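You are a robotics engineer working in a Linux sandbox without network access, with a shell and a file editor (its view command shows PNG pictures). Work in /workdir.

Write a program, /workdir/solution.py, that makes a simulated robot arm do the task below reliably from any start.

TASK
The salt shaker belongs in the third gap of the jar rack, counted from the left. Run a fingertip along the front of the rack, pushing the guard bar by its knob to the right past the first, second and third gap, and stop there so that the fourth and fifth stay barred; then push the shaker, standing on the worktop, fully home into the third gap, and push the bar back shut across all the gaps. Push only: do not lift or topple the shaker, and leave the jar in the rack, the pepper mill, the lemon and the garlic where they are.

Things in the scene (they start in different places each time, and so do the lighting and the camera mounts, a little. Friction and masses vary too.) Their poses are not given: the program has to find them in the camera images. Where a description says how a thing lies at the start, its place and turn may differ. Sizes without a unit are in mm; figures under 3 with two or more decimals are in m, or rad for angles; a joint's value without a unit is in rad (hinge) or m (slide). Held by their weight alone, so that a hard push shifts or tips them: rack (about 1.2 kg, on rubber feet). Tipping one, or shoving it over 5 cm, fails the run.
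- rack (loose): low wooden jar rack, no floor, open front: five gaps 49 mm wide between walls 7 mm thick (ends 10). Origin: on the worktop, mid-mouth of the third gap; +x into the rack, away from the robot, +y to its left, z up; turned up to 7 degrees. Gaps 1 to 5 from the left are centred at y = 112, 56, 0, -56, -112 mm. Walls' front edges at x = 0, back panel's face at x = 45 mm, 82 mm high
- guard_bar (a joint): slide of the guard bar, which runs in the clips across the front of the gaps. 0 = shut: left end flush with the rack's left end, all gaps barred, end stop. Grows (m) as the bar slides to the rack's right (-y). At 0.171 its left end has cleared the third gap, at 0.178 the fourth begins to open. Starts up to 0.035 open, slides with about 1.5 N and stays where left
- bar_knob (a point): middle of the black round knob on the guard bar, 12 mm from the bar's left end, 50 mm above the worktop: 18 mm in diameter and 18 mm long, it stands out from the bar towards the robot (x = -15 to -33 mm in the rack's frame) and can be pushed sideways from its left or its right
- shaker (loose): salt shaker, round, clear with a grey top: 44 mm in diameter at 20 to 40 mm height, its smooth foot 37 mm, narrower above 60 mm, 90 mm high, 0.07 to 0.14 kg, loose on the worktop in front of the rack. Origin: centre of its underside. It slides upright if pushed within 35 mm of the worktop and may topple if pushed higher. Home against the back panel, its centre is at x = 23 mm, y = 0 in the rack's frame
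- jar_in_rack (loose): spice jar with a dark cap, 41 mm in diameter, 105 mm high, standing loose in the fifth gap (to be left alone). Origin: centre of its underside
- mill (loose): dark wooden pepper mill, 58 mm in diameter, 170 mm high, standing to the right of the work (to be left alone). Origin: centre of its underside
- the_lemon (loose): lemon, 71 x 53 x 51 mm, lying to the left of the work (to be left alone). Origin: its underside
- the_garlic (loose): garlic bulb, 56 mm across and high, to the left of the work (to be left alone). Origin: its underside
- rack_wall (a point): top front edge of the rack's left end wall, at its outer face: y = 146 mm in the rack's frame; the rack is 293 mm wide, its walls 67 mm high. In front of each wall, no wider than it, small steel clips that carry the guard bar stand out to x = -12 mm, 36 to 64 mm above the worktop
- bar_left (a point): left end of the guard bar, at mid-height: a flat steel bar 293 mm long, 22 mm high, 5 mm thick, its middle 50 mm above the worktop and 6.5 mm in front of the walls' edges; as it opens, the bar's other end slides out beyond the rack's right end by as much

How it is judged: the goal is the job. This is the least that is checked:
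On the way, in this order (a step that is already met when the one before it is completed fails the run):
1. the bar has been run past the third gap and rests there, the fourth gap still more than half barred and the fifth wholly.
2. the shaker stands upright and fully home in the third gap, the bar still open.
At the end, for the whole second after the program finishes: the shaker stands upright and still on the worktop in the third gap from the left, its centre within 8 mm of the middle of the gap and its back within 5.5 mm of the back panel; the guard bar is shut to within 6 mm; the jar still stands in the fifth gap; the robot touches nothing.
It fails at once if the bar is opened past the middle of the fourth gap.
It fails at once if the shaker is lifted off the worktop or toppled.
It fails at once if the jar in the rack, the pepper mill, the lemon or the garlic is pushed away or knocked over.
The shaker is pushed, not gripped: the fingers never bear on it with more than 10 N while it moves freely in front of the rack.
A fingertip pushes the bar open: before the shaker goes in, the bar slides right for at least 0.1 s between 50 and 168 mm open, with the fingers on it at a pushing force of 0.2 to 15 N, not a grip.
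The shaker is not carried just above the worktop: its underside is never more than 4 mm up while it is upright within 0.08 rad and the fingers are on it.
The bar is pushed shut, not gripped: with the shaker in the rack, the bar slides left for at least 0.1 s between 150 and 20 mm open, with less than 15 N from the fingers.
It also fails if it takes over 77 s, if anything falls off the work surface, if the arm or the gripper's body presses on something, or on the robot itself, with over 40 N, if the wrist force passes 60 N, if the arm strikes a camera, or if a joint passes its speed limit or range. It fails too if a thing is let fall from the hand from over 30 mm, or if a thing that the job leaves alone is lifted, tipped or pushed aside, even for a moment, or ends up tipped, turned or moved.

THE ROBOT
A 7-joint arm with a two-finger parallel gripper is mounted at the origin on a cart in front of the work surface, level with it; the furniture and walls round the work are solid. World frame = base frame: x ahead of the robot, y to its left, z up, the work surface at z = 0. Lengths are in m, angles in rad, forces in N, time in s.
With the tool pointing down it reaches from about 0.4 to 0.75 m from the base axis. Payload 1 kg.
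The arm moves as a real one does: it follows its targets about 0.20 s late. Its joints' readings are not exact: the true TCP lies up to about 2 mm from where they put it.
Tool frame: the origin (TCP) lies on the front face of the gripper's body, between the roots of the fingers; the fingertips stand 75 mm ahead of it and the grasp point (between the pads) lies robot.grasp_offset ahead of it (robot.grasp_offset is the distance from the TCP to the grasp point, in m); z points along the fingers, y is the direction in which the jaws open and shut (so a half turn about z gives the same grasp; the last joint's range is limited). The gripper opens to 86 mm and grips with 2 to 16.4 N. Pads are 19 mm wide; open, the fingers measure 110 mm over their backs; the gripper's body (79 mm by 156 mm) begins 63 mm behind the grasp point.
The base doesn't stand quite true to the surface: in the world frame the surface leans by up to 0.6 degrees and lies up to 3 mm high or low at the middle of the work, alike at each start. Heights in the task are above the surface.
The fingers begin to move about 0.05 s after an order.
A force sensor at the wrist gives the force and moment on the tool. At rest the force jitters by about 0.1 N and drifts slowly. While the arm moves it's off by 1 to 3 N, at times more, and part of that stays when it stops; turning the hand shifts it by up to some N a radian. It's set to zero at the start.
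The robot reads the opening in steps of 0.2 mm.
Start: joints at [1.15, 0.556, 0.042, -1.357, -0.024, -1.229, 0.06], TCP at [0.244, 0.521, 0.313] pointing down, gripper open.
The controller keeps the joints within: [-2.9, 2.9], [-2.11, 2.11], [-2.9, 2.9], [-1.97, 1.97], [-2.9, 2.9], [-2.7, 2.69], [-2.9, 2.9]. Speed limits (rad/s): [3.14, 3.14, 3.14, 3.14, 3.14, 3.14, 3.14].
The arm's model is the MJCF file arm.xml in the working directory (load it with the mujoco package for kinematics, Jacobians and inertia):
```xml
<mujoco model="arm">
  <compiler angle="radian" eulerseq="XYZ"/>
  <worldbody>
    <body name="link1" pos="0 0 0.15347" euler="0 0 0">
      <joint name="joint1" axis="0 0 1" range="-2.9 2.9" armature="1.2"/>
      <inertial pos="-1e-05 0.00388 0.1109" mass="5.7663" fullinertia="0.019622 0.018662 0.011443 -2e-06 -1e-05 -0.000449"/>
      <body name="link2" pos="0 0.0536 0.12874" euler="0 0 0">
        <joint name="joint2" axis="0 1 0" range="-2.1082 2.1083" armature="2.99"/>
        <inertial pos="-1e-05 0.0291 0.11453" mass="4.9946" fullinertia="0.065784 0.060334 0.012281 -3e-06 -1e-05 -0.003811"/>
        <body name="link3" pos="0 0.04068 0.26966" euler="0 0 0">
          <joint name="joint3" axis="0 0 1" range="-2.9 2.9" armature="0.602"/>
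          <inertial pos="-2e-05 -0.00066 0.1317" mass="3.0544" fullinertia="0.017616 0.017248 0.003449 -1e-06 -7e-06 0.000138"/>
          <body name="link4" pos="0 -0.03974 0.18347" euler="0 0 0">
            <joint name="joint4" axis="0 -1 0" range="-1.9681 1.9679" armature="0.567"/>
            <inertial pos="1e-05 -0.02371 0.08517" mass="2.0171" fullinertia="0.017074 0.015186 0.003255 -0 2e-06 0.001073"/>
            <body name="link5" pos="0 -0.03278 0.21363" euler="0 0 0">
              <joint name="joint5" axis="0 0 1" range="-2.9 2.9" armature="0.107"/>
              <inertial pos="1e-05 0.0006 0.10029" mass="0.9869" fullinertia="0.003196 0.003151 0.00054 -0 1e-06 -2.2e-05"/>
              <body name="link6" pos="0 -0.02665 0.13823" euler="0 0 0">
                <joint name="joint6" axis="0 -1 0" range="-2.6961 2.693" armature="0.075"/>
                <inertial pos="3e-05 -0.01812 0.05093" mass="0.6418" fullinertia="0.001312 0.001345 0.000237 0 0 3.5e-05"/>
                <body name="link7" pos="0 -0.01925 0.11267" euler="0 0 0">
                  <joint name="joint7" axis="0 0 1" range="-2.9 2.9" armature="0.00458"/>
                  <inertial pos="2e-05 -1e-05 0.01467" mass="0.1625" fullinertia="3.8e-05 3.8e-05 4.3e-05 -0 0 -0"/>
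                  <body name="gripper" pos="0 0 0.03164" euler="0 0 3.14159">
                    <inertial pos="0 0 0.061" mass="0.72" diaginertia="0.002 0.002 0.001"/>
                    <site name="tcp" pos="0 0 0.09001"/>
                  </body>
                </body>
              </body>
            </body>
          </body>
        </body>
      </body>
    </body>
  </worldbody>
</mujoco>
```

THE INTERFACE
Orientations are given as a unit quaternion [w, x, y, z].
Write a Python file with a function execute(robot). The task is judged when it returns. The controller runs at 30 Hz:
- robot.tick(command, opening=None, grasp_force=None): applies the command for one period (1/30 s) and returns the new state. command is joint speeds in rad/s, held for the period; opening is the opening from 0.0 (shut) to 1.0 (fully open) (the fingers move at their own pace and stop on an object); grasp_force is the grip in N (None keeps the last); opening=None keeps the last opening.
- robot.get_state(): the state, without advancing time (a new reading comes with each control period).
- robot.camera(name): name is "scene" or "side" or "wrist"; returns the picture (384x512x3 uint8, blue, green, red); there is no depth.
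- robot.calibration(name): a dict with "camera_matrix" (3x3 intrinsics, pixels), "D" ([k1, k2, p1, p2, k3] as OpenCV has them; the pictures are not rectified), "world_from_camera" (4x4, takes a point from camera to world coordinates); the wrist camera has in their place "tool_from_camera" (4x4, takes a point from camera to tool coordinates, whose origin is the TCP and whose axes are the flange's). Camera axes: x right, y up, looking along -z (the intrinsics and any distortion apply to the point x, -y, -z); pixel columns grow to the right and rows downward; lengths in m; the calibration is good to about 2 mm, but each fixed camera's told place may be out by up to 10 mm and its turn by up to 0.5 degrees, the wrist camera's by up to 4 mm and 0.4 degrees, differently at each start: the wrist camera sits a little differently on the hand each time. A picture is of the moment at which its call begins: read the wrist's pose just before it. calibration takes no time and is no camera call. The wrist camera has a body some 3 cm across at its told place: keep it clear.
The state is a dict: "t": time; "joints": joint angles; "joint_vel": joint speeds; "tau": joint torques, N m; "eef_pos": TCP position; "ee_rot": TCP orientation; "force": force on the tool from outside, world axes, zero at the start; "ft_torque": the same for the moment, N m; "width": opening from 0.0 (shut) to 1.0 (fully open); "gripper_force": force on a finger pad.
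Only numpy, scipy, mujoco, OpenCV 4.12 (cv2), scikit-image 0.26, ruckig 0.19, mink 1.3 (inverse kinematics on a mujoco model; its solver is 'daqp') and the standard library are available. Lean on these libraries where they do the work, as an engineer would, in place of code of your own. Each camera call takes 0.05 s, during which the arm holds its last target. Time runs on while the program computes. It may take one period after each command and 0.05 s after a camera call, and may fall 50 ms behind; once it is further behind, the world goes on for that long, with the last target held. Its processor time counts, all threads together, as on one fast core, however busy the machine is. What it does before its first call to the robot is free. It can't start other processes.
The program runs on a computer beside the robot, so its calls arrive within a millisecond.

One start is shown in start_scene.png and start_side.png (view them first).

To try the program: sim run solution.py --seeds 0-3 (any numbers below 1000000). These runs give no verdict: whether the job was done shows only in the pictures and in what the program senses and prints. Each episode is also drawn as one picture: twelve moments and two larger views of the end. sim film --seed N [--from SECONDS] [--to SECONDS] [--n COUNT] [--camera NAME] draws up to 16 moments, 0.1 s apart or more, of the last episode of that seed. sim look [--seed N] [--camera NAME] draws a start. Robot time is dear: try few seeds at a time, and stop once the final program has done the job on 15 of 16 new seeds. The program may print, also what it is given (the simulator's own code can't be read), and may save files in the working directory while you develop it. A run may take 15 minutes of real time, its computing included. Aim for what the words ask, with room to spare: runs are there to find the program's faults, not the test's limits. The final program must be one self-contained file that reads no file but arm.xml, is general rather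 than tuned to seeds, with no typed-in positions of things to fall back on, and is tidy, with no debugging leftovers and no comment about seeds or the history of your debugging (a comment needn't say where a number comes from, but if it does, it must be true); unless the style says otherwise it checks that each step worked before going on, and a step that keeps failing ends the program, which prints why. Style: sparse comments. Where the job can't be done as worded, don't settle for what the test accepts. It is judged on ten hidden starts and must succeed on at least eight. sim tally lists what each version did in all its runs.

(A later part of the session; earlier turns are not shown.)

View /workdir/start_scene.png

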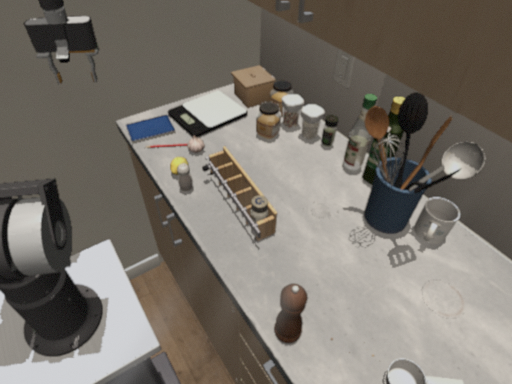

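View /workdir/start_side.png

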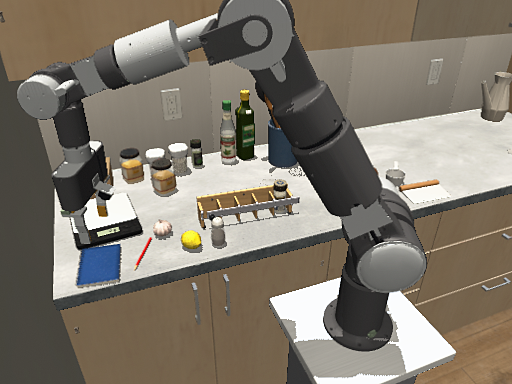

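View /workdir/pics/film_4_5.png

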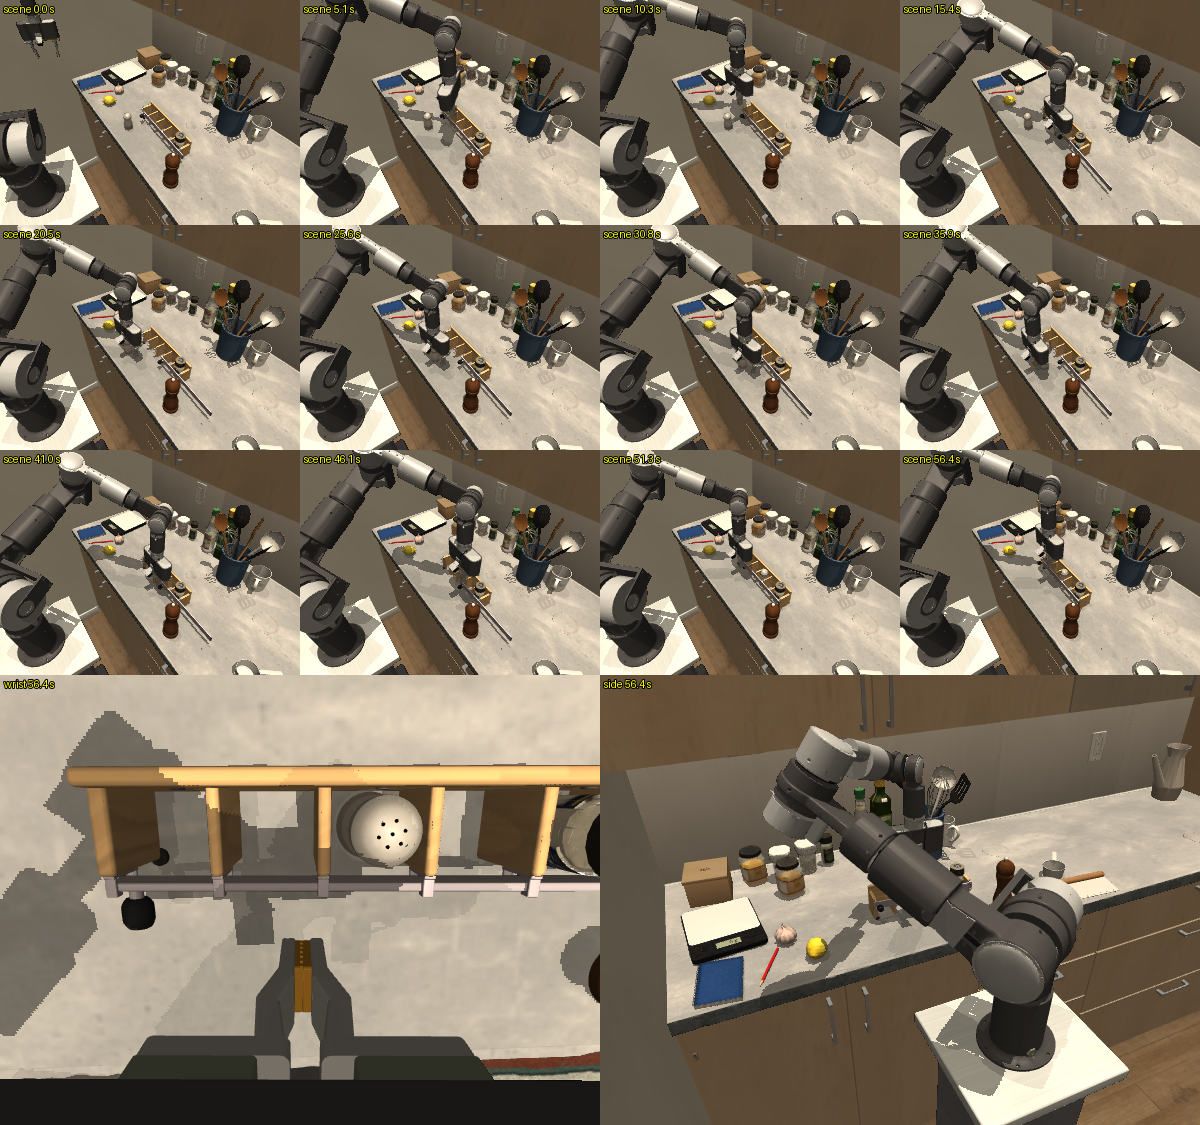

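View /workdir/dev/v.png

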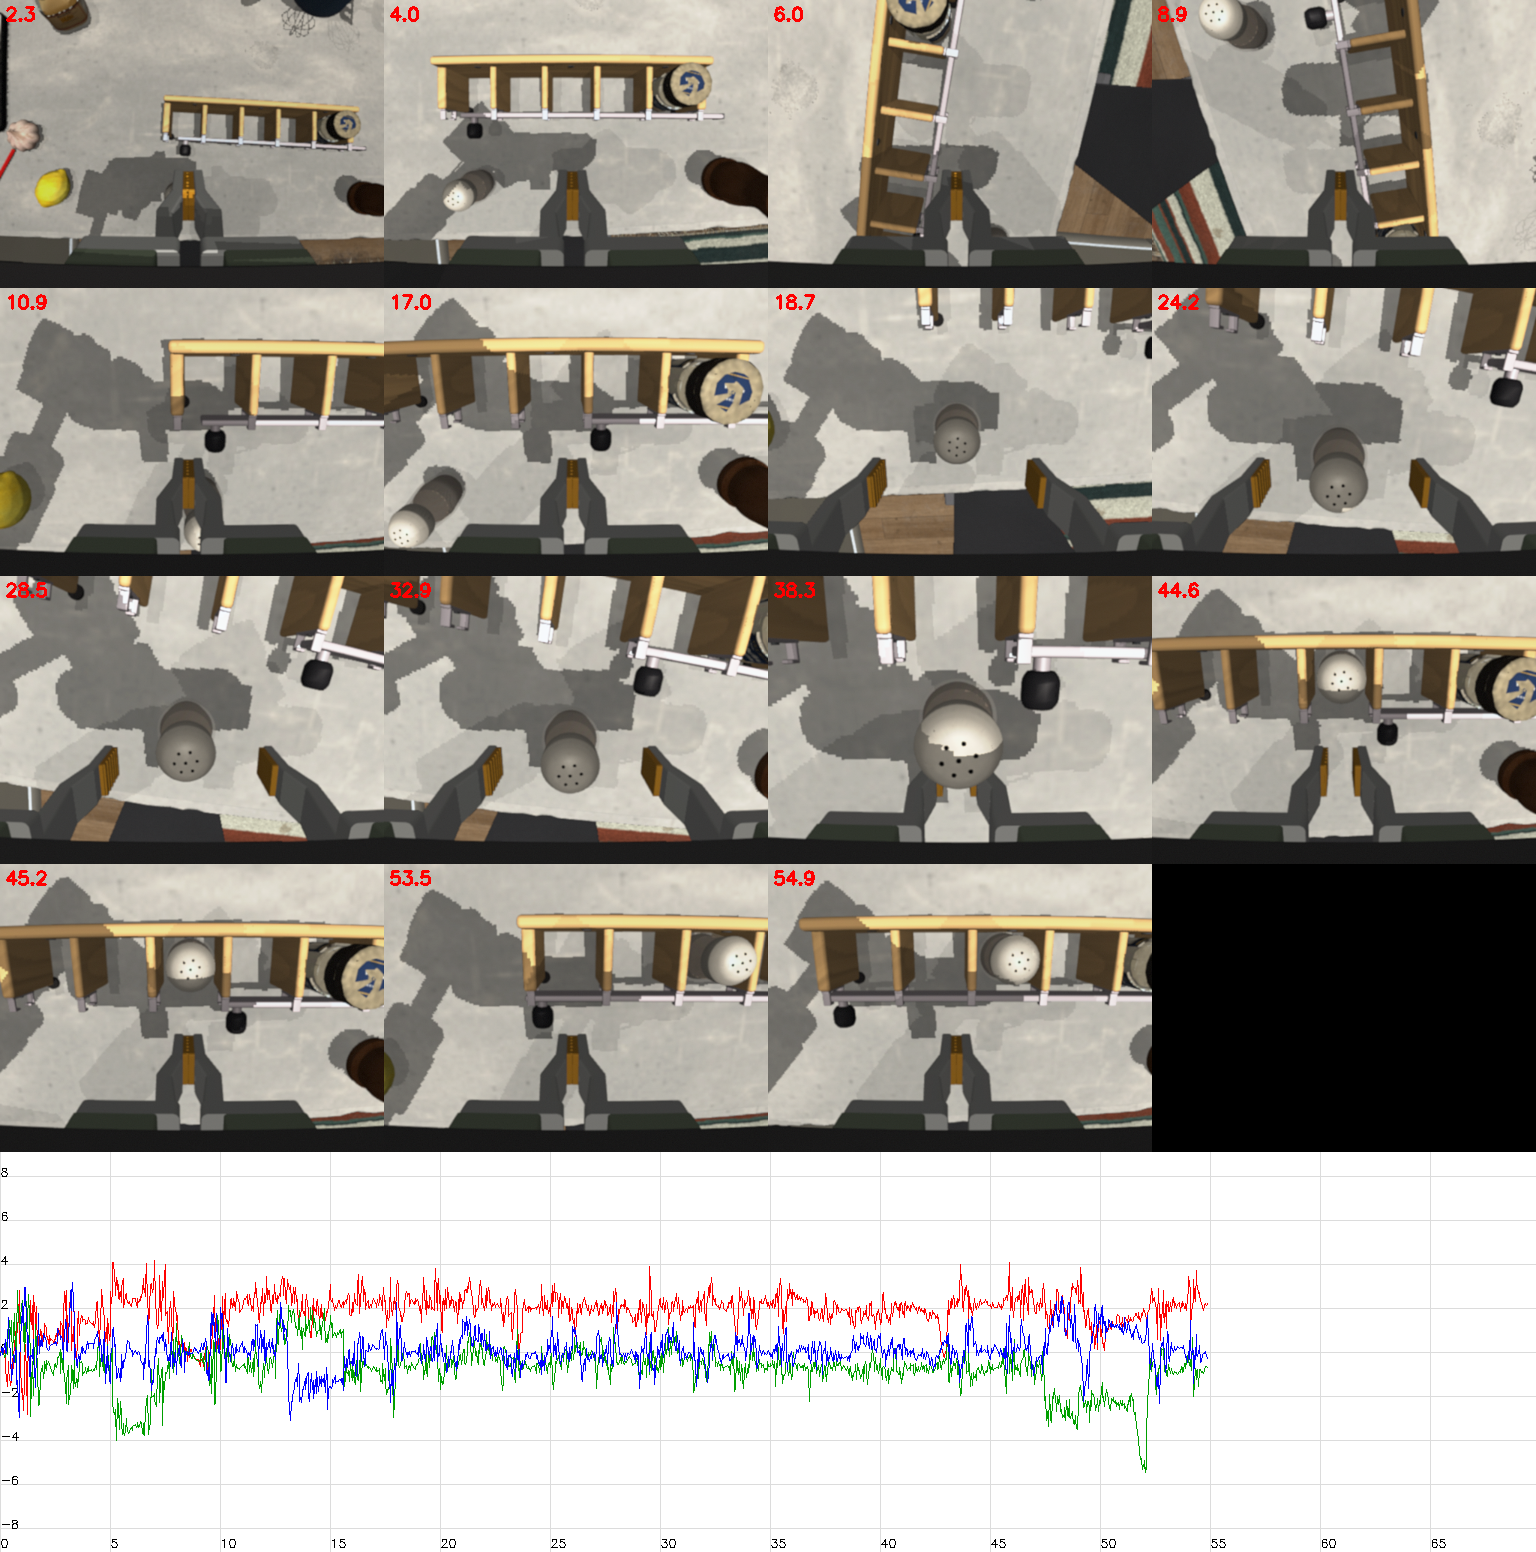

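```bash
cd /workdir; sim film --seed 5 --from 20.5 --to 23 --n 12 --camera wrist; python3 - <<'E'
import pickle,numpy as np,cv2
from scipy.spatial.transform import Rotation as R
np.set_printoptions(precision=1,suppress=True)
c,log,pics=pickle.load(open('dev/r_139113.pkl','rb'))
for s,p,rack in log[::6]:
    if 11<s['t']<16.5 or 19.5<s['t']<23 or 35<s['t']<43.5 or 46<s['t']<53:
        tip=s['eef_pos']+R.from_quat(np.roll(s['ee_rot'],-1)).apply([0,0,.075]);f=lambda x:rack[:3,:3].T@(x-rack[:3,3])*1e3
        print(round(s['t'],1),f(tip),f(p[:3]),s['force'])
c,o=pickle.load(open('dev/d1_149071.pkl','rb'))
g=lambda i:cv2.resize(((i/255.)**.6*255).astype('u1')[:200],None,fx=3,fy=3,interpolation=cv2.INTER_CUBIC)
cv2.imwrite('dev/v.png',np.vstack([g(o[0]['scene']),g(o[3]['side'])]))
E
```

View /workdir/dev/v.png

```text
picture: /workdir/pics/part_0_5.png
11.1 [-26.4 133.9 112.8] [-26.9 136.1 111.4] [ 2.4 -0.7  0.2]
11.3 [-26.7 135.5 112.3] [-27.1 136.7 110.3] [ 2.6 -0.9 -0.1]
11.5 [-26.  136.7 109.9] [-27.1 136.7  94.6] [ 2.2 -1.1  0.6]
11.7 [-26.1 137.6  92.8] [-27.1 136.7  70.6] [ 1.9 -0.7 -0.6]
11.9 [-27.1 138.1  69.3] [-27.1 136.7  48.2] [ 2.9 -1.2  0.5]
12.1 [-27.4 136.3  49.2] [-27.1 136.7  42.1] [ 3.4 -0.3  0.4]
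12.3 [-26.9 135.7  43.8] [-27.1 131.4  42.1] [ 1.8 -0.4  0.4]
12.5 [-26.9 128.8  42.9] [-27.1 119.4  42.1] [ 2.6 -1.2 -0.3]
12.7 [-27.  118.   42.2] [-27.1 107.4  42.1] [2.5 1.6 1.4]
12.9 [-27.2 105.   41.4] [-27.1  95.4  42.1] [3.3 0.3 1.2]
13.1 [-27.5  93.3  41.1] [-27.1  83.4  42.1] [ 3.1  1.7 -1.9]
13.3 [-27.8  81.6  41.9] [-27.1  71.4  42.1] [ 2.9  2.  -1.8]
13.5 [-27.8  69.8  42.3] [-27.1  59.4  42.1] [ 2.1  0.8 -1.4]
13.7 [-27.7  57.8  42.4] [-27.1  47.4  42.1] [ 2.6  0.1 -1.8]
13.9 [-27.6  45.8  42.5] [-27.1  35.4  42.1] [ 2.6  1.  -1.2]
14.1 [-27.6  33.8  42.5] [-27.1  23.4  42.1] [ 0.7  1.7 -1.5]
14.3 [-27.5  21.8  42.5] [-27.1  11.4  42.1] [ 1.9  1.2 -1.3]
14.5 [-27.4   9.8  42.5] [-27.1  -0.6  42.1] [ 1.1  1.5 -1.1]
14.7 [-27.4  -2.2  42.5] [-27.1 -12.6  42.1] [ 1.9  2.  -1. ]
14.9 [-27.4 -14.2  42.5] [-27.1 -20.9  42.1] [ 2.   0.8 -1.7]
15.1 [-27.4 -21.5  42.8] [-27.1 -21.   42.1] [ 2.3  0.7 -1.2]
15.3 [-27.4 -22.   42.8] [-27.1 -21.   42.1] [ 2.1  0.9 -1.3]
15.5 [-27.4 -22.   42.9] [-27.1 -15.6  42.1] [ 2.   0.9 -1.4]
15.7 [-27.1 -19.9  43.3] [-27.1 -14.   42.4] [ 2.4 -0.5 -0.5]
15.9 [-27.3 -16.4  44.1] [-27.1 -14.   55. ] [ 1.7 -0.5 -0.5]
16.1 [-28.2 -15.9  60. ] [-27.1 -14.   86.5] [ 2.6 -1.3 -0. ]
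16.3 [-27.4 -15.3  89.5] [-27.1 -14.  108.6] [ 1.8 -0.7  0.9]
19.5 [-94.6 107.6 113. ] [-93.  107.1 105.2] [ 2.6 -0.7 -0.2]
19.7 [-92.6 108.2 103.3] [-93.  107.1  82.7] [1.9 0.1 0.7]
19.9 [-91.8 107.6  81.3] [-93.  107.1  58.7] [ 3.4 -1.4 -0.1]
20.1 [-91.6 107.8  57.5] [-93.  107.1  35.2] [ 2.1 -1.4  0. ]
20.3 [-91.9 107.6  35.3] [-93.  107.1  25.3] [ 2.9 -0.9 -0.8]
20.5 [-92.7 106.9  26.8] [-92.8 105.4  25.2] [ 2.2 -0.7  0.1]
20.7 [-92.5 104.1  25.9] [-91.7  97.6  25.2] [ 2.  -1.2 -0.4]
20.9 [-91.6  96.8  25.6] [-90.6  89.6  25.2] [ 2.6 -0.1  0.6]
21.1 [-90.6  88.6  25.5] [-89.5  81.7  25.2] [ 2.8 -0.5  0.8]
21.3 [-89.7  80.6  25.3] [-88.3  73.8  25.2] [3.4 0.9 1.5]
21.5 [-88.5  72.7  25.2] [-87.2  65.9  25.2] [1.8 0.  0.3]
21.7 [-87.5  64.8  25.2] [-86.1  57.9  25.2] [2.1 0.1 0.5]
21.9 [-86.4  56.8  25.1] [-85.   50.   25.2] [ 2.4 -0.1  0.8]
22.1 [-85.4  48.9  25.1] [-83.9  42.2  25.2] [2.  0.8 0.1]
22.3 [-84.5  41.   25.4] [-83.7  40.5  25.2] [1.9 0.  0. ]
22.5 [-84.3  39.6  25.4] [-83.7  40.7  25.2] [ 2.1 -0.4 -0.1]
22.7 [-84.3  39.6  25.4] [-85.2  51.4  25.2] [ 2.1 -0.4  0.1]
22.9 [-85.5  50.8  25.4] [-86.6  61.2  25.2] [ 1.5  0.3 -0.5]
35.0 [-115.7    1.5  112.1] [-115.6    2.4  109.7] [ 2.3 -0.5 -0.1]
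35.2 [-115.     2.5  110.2] [-115.6    2.4   91.1] [ 2.1 -1.1  0.3]
35.4 [-115.3    3.5   90.3] [-115.6    2.4   67.1] [ 2.9 -0.6  0.4]
35.6 [-115.2    3.7   66.8] [-115.6    2.4   43.1] [ 1.9 -1.1 -0.4]
35.8 [-114.6    2.8   43.2] [-115.6    2.4   26.6] [ 2.5 -1.  -0.1]
36.0 [-115.3    2.5   29.1] [-115.6    2.4   25.6] [ 2.8 -0.3 -0.6]
36.2 [-115.4    2.2   26.6] [-115.6    2.4   25.6] [ 2.6 -0.8  0.1]
36.4 [-115.6    2.    26.1] [-115.6    2.4   25.6] [ 2.5 -0.7  0.3]
36.6 [-115.8    1.9   25.9] [-111.6    2.2   25.6] [ 2.2 -0.8 -0. ]
36.8 [-112.4    1.7   25.4] [-104.6    1.9   25.6] [ 1.8 -1.1 -0.5]
37.0 [-105.     1.5   25.6] [-97.6   1.5  25.5] [ 1.5 -0.8  0.5]
37.2 [-97.6   1.1  25.6] [-90.6   1.2  25.5] [ 1.4 -1.   0.5]
37.4 [-90.5   0.8  25.6] [-83.6   0.9  25.5] [ 1.4 -1.2  0.1]
37.6 [-83.4   0.5  25.6] [-76.6   0.6  25.5] [ 1.6 -1.   0. ]
37.8 [-76.5   0.2  25.6] [-72.1   0.4  25.5] [ 1.6 -0.8 -0.4]
38.0 [-73.1  -0.1  25.7] [-72.1   0.4  25.5] [ 1.7 -0.6 -0.4]
38.2 [-72.5  -0.4  26. ] [-72.1   0.4  25.5] [ 1.9 -0.8 -0.1]
38.5 [-72.3  -0.4  26.1] [-71.4   0.5  25.5] [ 1.8 -0.6 -0.4]
38.7 [-70.5  -0.2  26. ] [-64.7   1.3  25.4] [ 1.3 -1.1  0.1]
38.9 [-64.2   0.5  26. ] [-60.    1.9  25.4] [ 1.8 -1.2  0.5]
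39.1 [-60.7   0.9  26. ] [-57.6   1.9  25.4] [ 1.6 -1.2  0.8]
39.3 [-57.1   1.1  26. ] [-52.6   1.9  25.4] [ 1.7 -0.4  0.2]
39.5 [-52.3   1.1  25.9] [-47.6   1.9  25.4] [ 2.2 -0.5  0.2]
39.7 [-47.4   1.1  25.9] [-42.6   1.9  25.4] [ 1.6 -0.6  0.6]
39.9 [-42.4   1.1  25.9] [-37.6   1.9  25.4] [ 2.  -1.   0.7]
40.1 [-37.4   1.1  25.9] [-32.6   1.9  25.4] [ 2.5 -0.7 -0.2]
40.3 [-32.4   1.1  25.9] [-27.6   1.9  25.4] [ 1.6 -0.9 -0.2]
40.5 [-27.4   1.1  25.9] [-22.6   1.9  25.4] [ 2.  -0.7  0.5]
40.7 [-22.4   1.2  25.9] [-17.6   1.9  25.4] [ 2.  -0.6 -0.3]
40.9 [-17.3   0.9  26.2] [-12.7   1.9  25.4] [ 2.1 -1.   0.3]
41.1 [-13.1   0.8  26.2] [-11.9   1.9  25.4] [ 2.1 -0.5  0.6]
41.3 [-12.2   0.8  26.2] [-11.9   1.9  25.4] [ 1.9 -0.7  0. ]
41.5 [-12.    0.9  26.2] [-11.    1.9  25.4] [ 2.1 -0.9  0.2]
41.7 [-10.9   0.9  26.2] [-9.8  1.9 25.4] [ 1.9 -0.7 -0.1]
41.9 [-9.7  0.9 26.2] [-8.6  1.9 25.4] [ 1.9 -0.8  0.2]
42.1 [-8.6  0.9 26.2] [-7.4  1.9 25.4] [ 1.6 -1.   0. ]
42.3 [-7.4  0.9 26.2] [-6.2  1.9 25.4] [ 1.5 -0.7 -0.2]
42.5 [-6.2  0.9 26.2] [-5.   1.9 25.4] [ 1.5 -0.6 -0.3]
42.7 [-5.5  0.9 26.1] [-3.9  1.9 25.4] [ 0.8 -0.6  0.2]
42.9 [-5.4  0.9 26.1] [-7.5  1.9 25.4] [-0.3 -0.5  0.5]
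43.1 [-7.7 -1.5 25.5] [-20.2   1.9  25.4] [ 1.7 -1.3  0.9]
43.3 [-19.5  -0.8  24.5] [-21.7   1.9  25.7] [ 2.6 -0.4  0.1]
46.1 [-26.3 -60.1 112.4] [-26.8 -63.6 111.4] [ 2.1 -1.   0. ]
46.3 [-26.8 -63.7 112.3] [-26.8 -63.6 102.4] [ 2.8 -1.   0.1]
46.5 [-26.  -63.4 102. ] [-26.8 -63.6  79. ] [1.4 0.1 0.8]
46.7 [-26.8 -64.   77.9] [-26.8 -63.6  55.1] [ 1.7 -0.2 -0. ]
46.9 [-27.2 -64.2  54.7] [-26.8 -63.6  42.7] [ 2.8 -0.7 -0.6]
47.1 [-27.2 -64.3  44.5] [-26.8 -61.7  42.5] [ 2.1 -0.4 -0.3]
47.3 [-27.4 -63.4  43.4] [-26.8 -50.3  42.5] [ 2.  -1.3 -0.1]
47.5 [-27.1 -52.3  43.2] [-26.8 -38.3  42.5] [ 1.5 -2.   0.4]
47.7 [-27.1 -39.   43.1] [-26.8 -26.3  42.5] [ 2.3 -2.8  0.9]
47.9 [-27.1 -26.5  42.9] [-26.8 -14.3  42.5] [ 2.1 -1.7  1.7]
48.1 [-27.1 -14.4  42.8] [-26.8  -2.3  42.5] [ 2.1 -2.4  1.6]
48.3 [-27.2  -2.5  42.8] [-26.8   9.7  42.5] [ 2.2 -2.9  1.9]
48.5 [-27.2   9.4  42.8] [-26.8  21.7  42.5] [ 1.2 -2.9  2. ]
48.7 [-27.3  21.2  42.8] [-26.8  33.7  42.5] [ 2.8 -2.7  0.9]
48.9 [-27.4  32.8  42.9] [-26.8  45.7  42.5] [ 2.6 -3.5  0.2]
49.1 [-27.5  45.3  43. ] [-26.8  57.7  42.5] [ 3.8 -1.6 -0.1]
49.3 [-27.4  58.1  43.3] [-26.8  69.7  42.5] [ 1.1 -2.2 -1.4]
49.5 [-27.1  70.4  43.6] [-26.8  81.7  42.5] [ 1.  -3.2 -0.2]
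49.7 [-26.9  82.   43.4] [-26.8  93.7  42.5] [ 0.3 -2.1  1.2]
49.9 [-26.7  93.8  43.2] [-26.8 105.7  42.5] [ 1.2 -2.7  1.7]
50.1 [-26.6 105.7  43.2] [-26.8 113.8  42.5] [ 0.6 -2.1  0.9]
50.3 [-26.6 112.4  43.1] [-26.8 113.9  42.5] [ 1.  -1.9  0.9]
50.5 [-26.6 112.7  43.1] [-26.8 114.   42.5] [ 1.4 -2.1  1.4]
50.7 [-26.6 113.   43.1] [-26.8 115.1  42.5] [ 1.4 -2.5  1.1]
50.9 [-26.6 114.3  43.1] [-26.8 116.3  42.5] [ 1.3 -2.2  1.1]
51.1 [-26.6 115.5  43.1] [-26.8 117.5  42.5] [ 1.5 -2.6  1.6]
51.3 [-26.6 116.7  43.1] [-26.8 118.7  42.5] [ 1.4 -2.   1.1]
51.5 [-26.6 117.7  43.1] [-26.8 119.9  42.5] [ 1.5 -2.6  0.9]
51.7 [-26.6 117.8  43.2] [-26.8 120.9  42.5] [ 1.5 -3.9  0.9]
51.9 [-26.6 117.8  43.2] [-26.8 117.7  42.5] [ 1.6 -5.3  0.4]
52.1 [-26.6 117.8  43.2] [-26.8 111.   42.5] [ 1.2 -3.5  1.3]
52.3 [-26.2 116.2  42.2] [-26.8 110.9  44.4] [ 2.9 -0.9 -0.4]
52.5 [-28.  112.4  44. ] [-26.8 110.9  64.8] [ 2.1 -1.5 -0.6]
52.7 [-29.5 108.7  67.2] [-26.8 110.9  96.7] [ 1.7 -0.9 -0.7]
52.9 [-28.2 107.5  95.9] [-26.8 110.9 111. ] [ 1.4 -0.9 -0.3]
```

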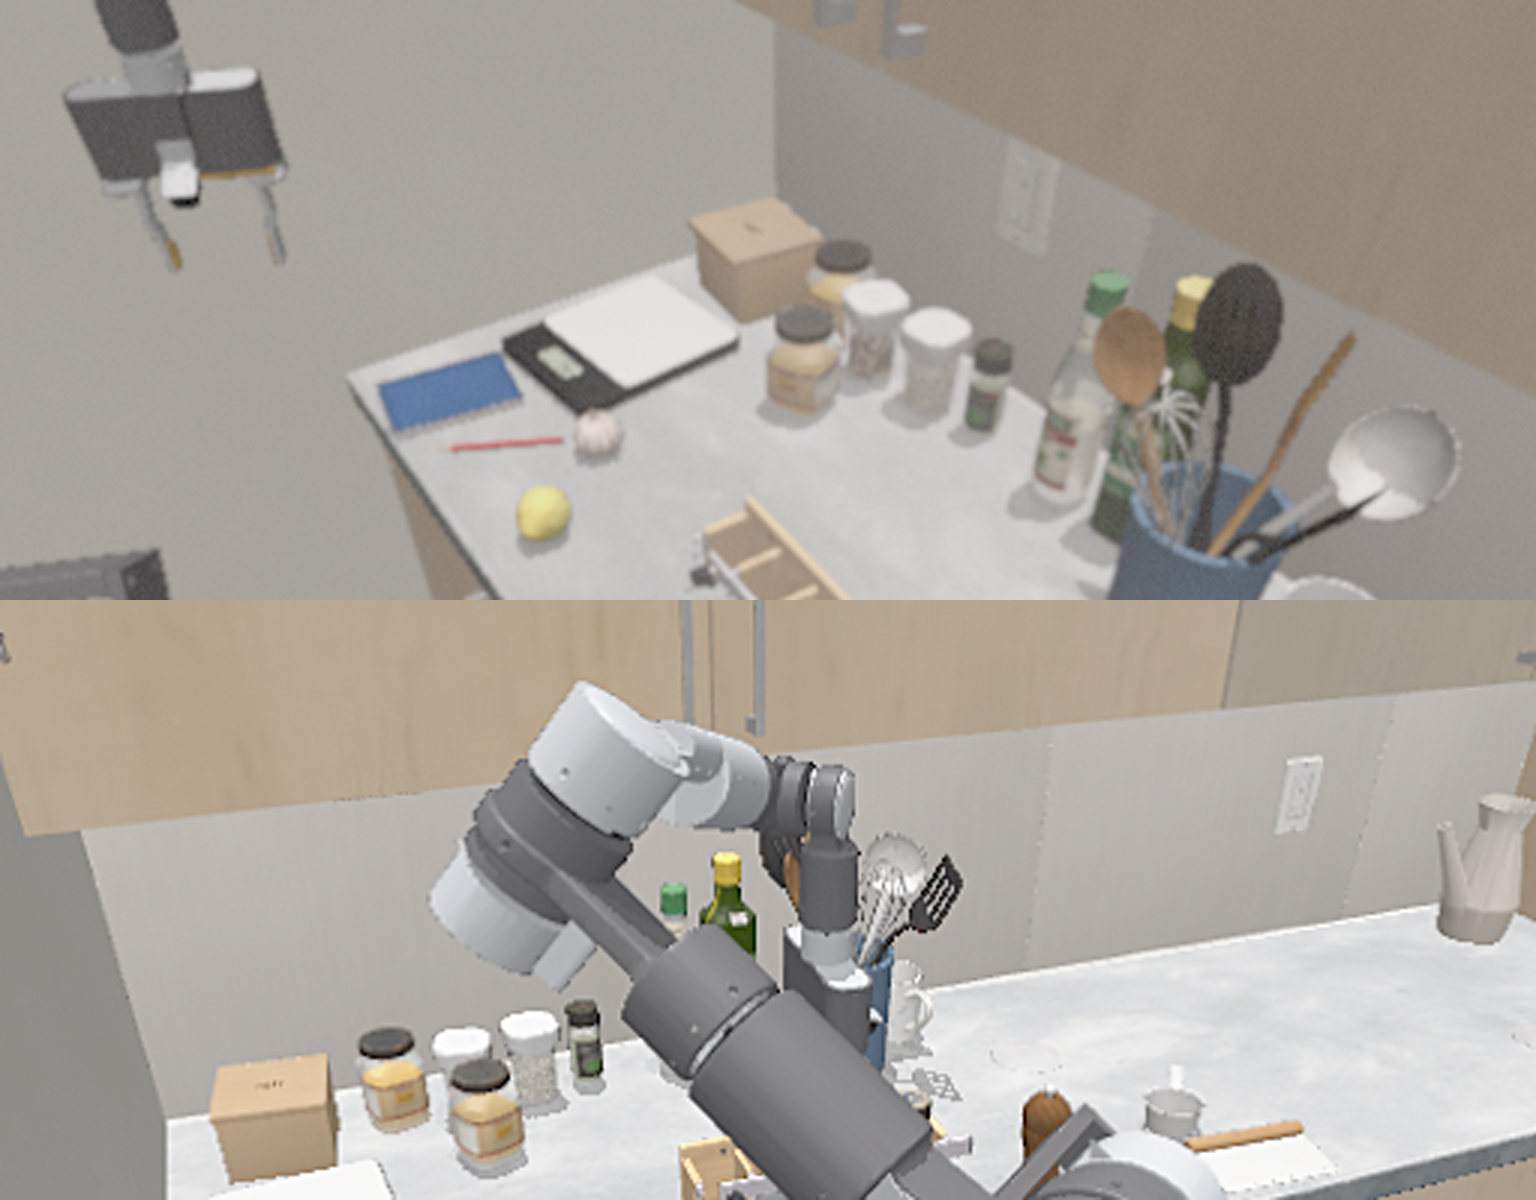

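```bash
cd /workdir; python3 - <<'E'
import pickle,numpy as np,cv2
c,o=pickle.load(open('dev/d1_149071.pkl','rb'))
def ray(n,p):
    u=cv2.undistortPoints(np.array([[p]],'f8')/3,c[n]['camera_matrix'],c[n]['D'])[0,0];T=c[n]['world_from_camera'];return T[:3,3],T[:3,:3]@[u[0],-u[1],-1]
def pl(n,a,b):
    o,r=ray(n,a);N=np.cross(r,ray(n,b)[1]);return N,N@o
a=pl('scene',(735,0),(1535,395));b=pl('side',(28,235),(1530,82))
print(np.linalg.solve([a[0],b[0],[0,1,0]],[a[1],b[1],0]))
o1,r1=ray('scene',(890,58));o2,r2=ray('side',(760,135));t=np.linalg.lstsq(np.c_[r1,-r2],o2-o1,rcond=None)[0];print(o1+r1*t[0],o2+r2*t[1])
E
```

View /workdir/pics/part_0_5.png

```text
[0.61814433 0.         0.47193008]
[0.59141923 0.02098837 0.49646419] [0.59196215 0.02127284 0.49806701]
```

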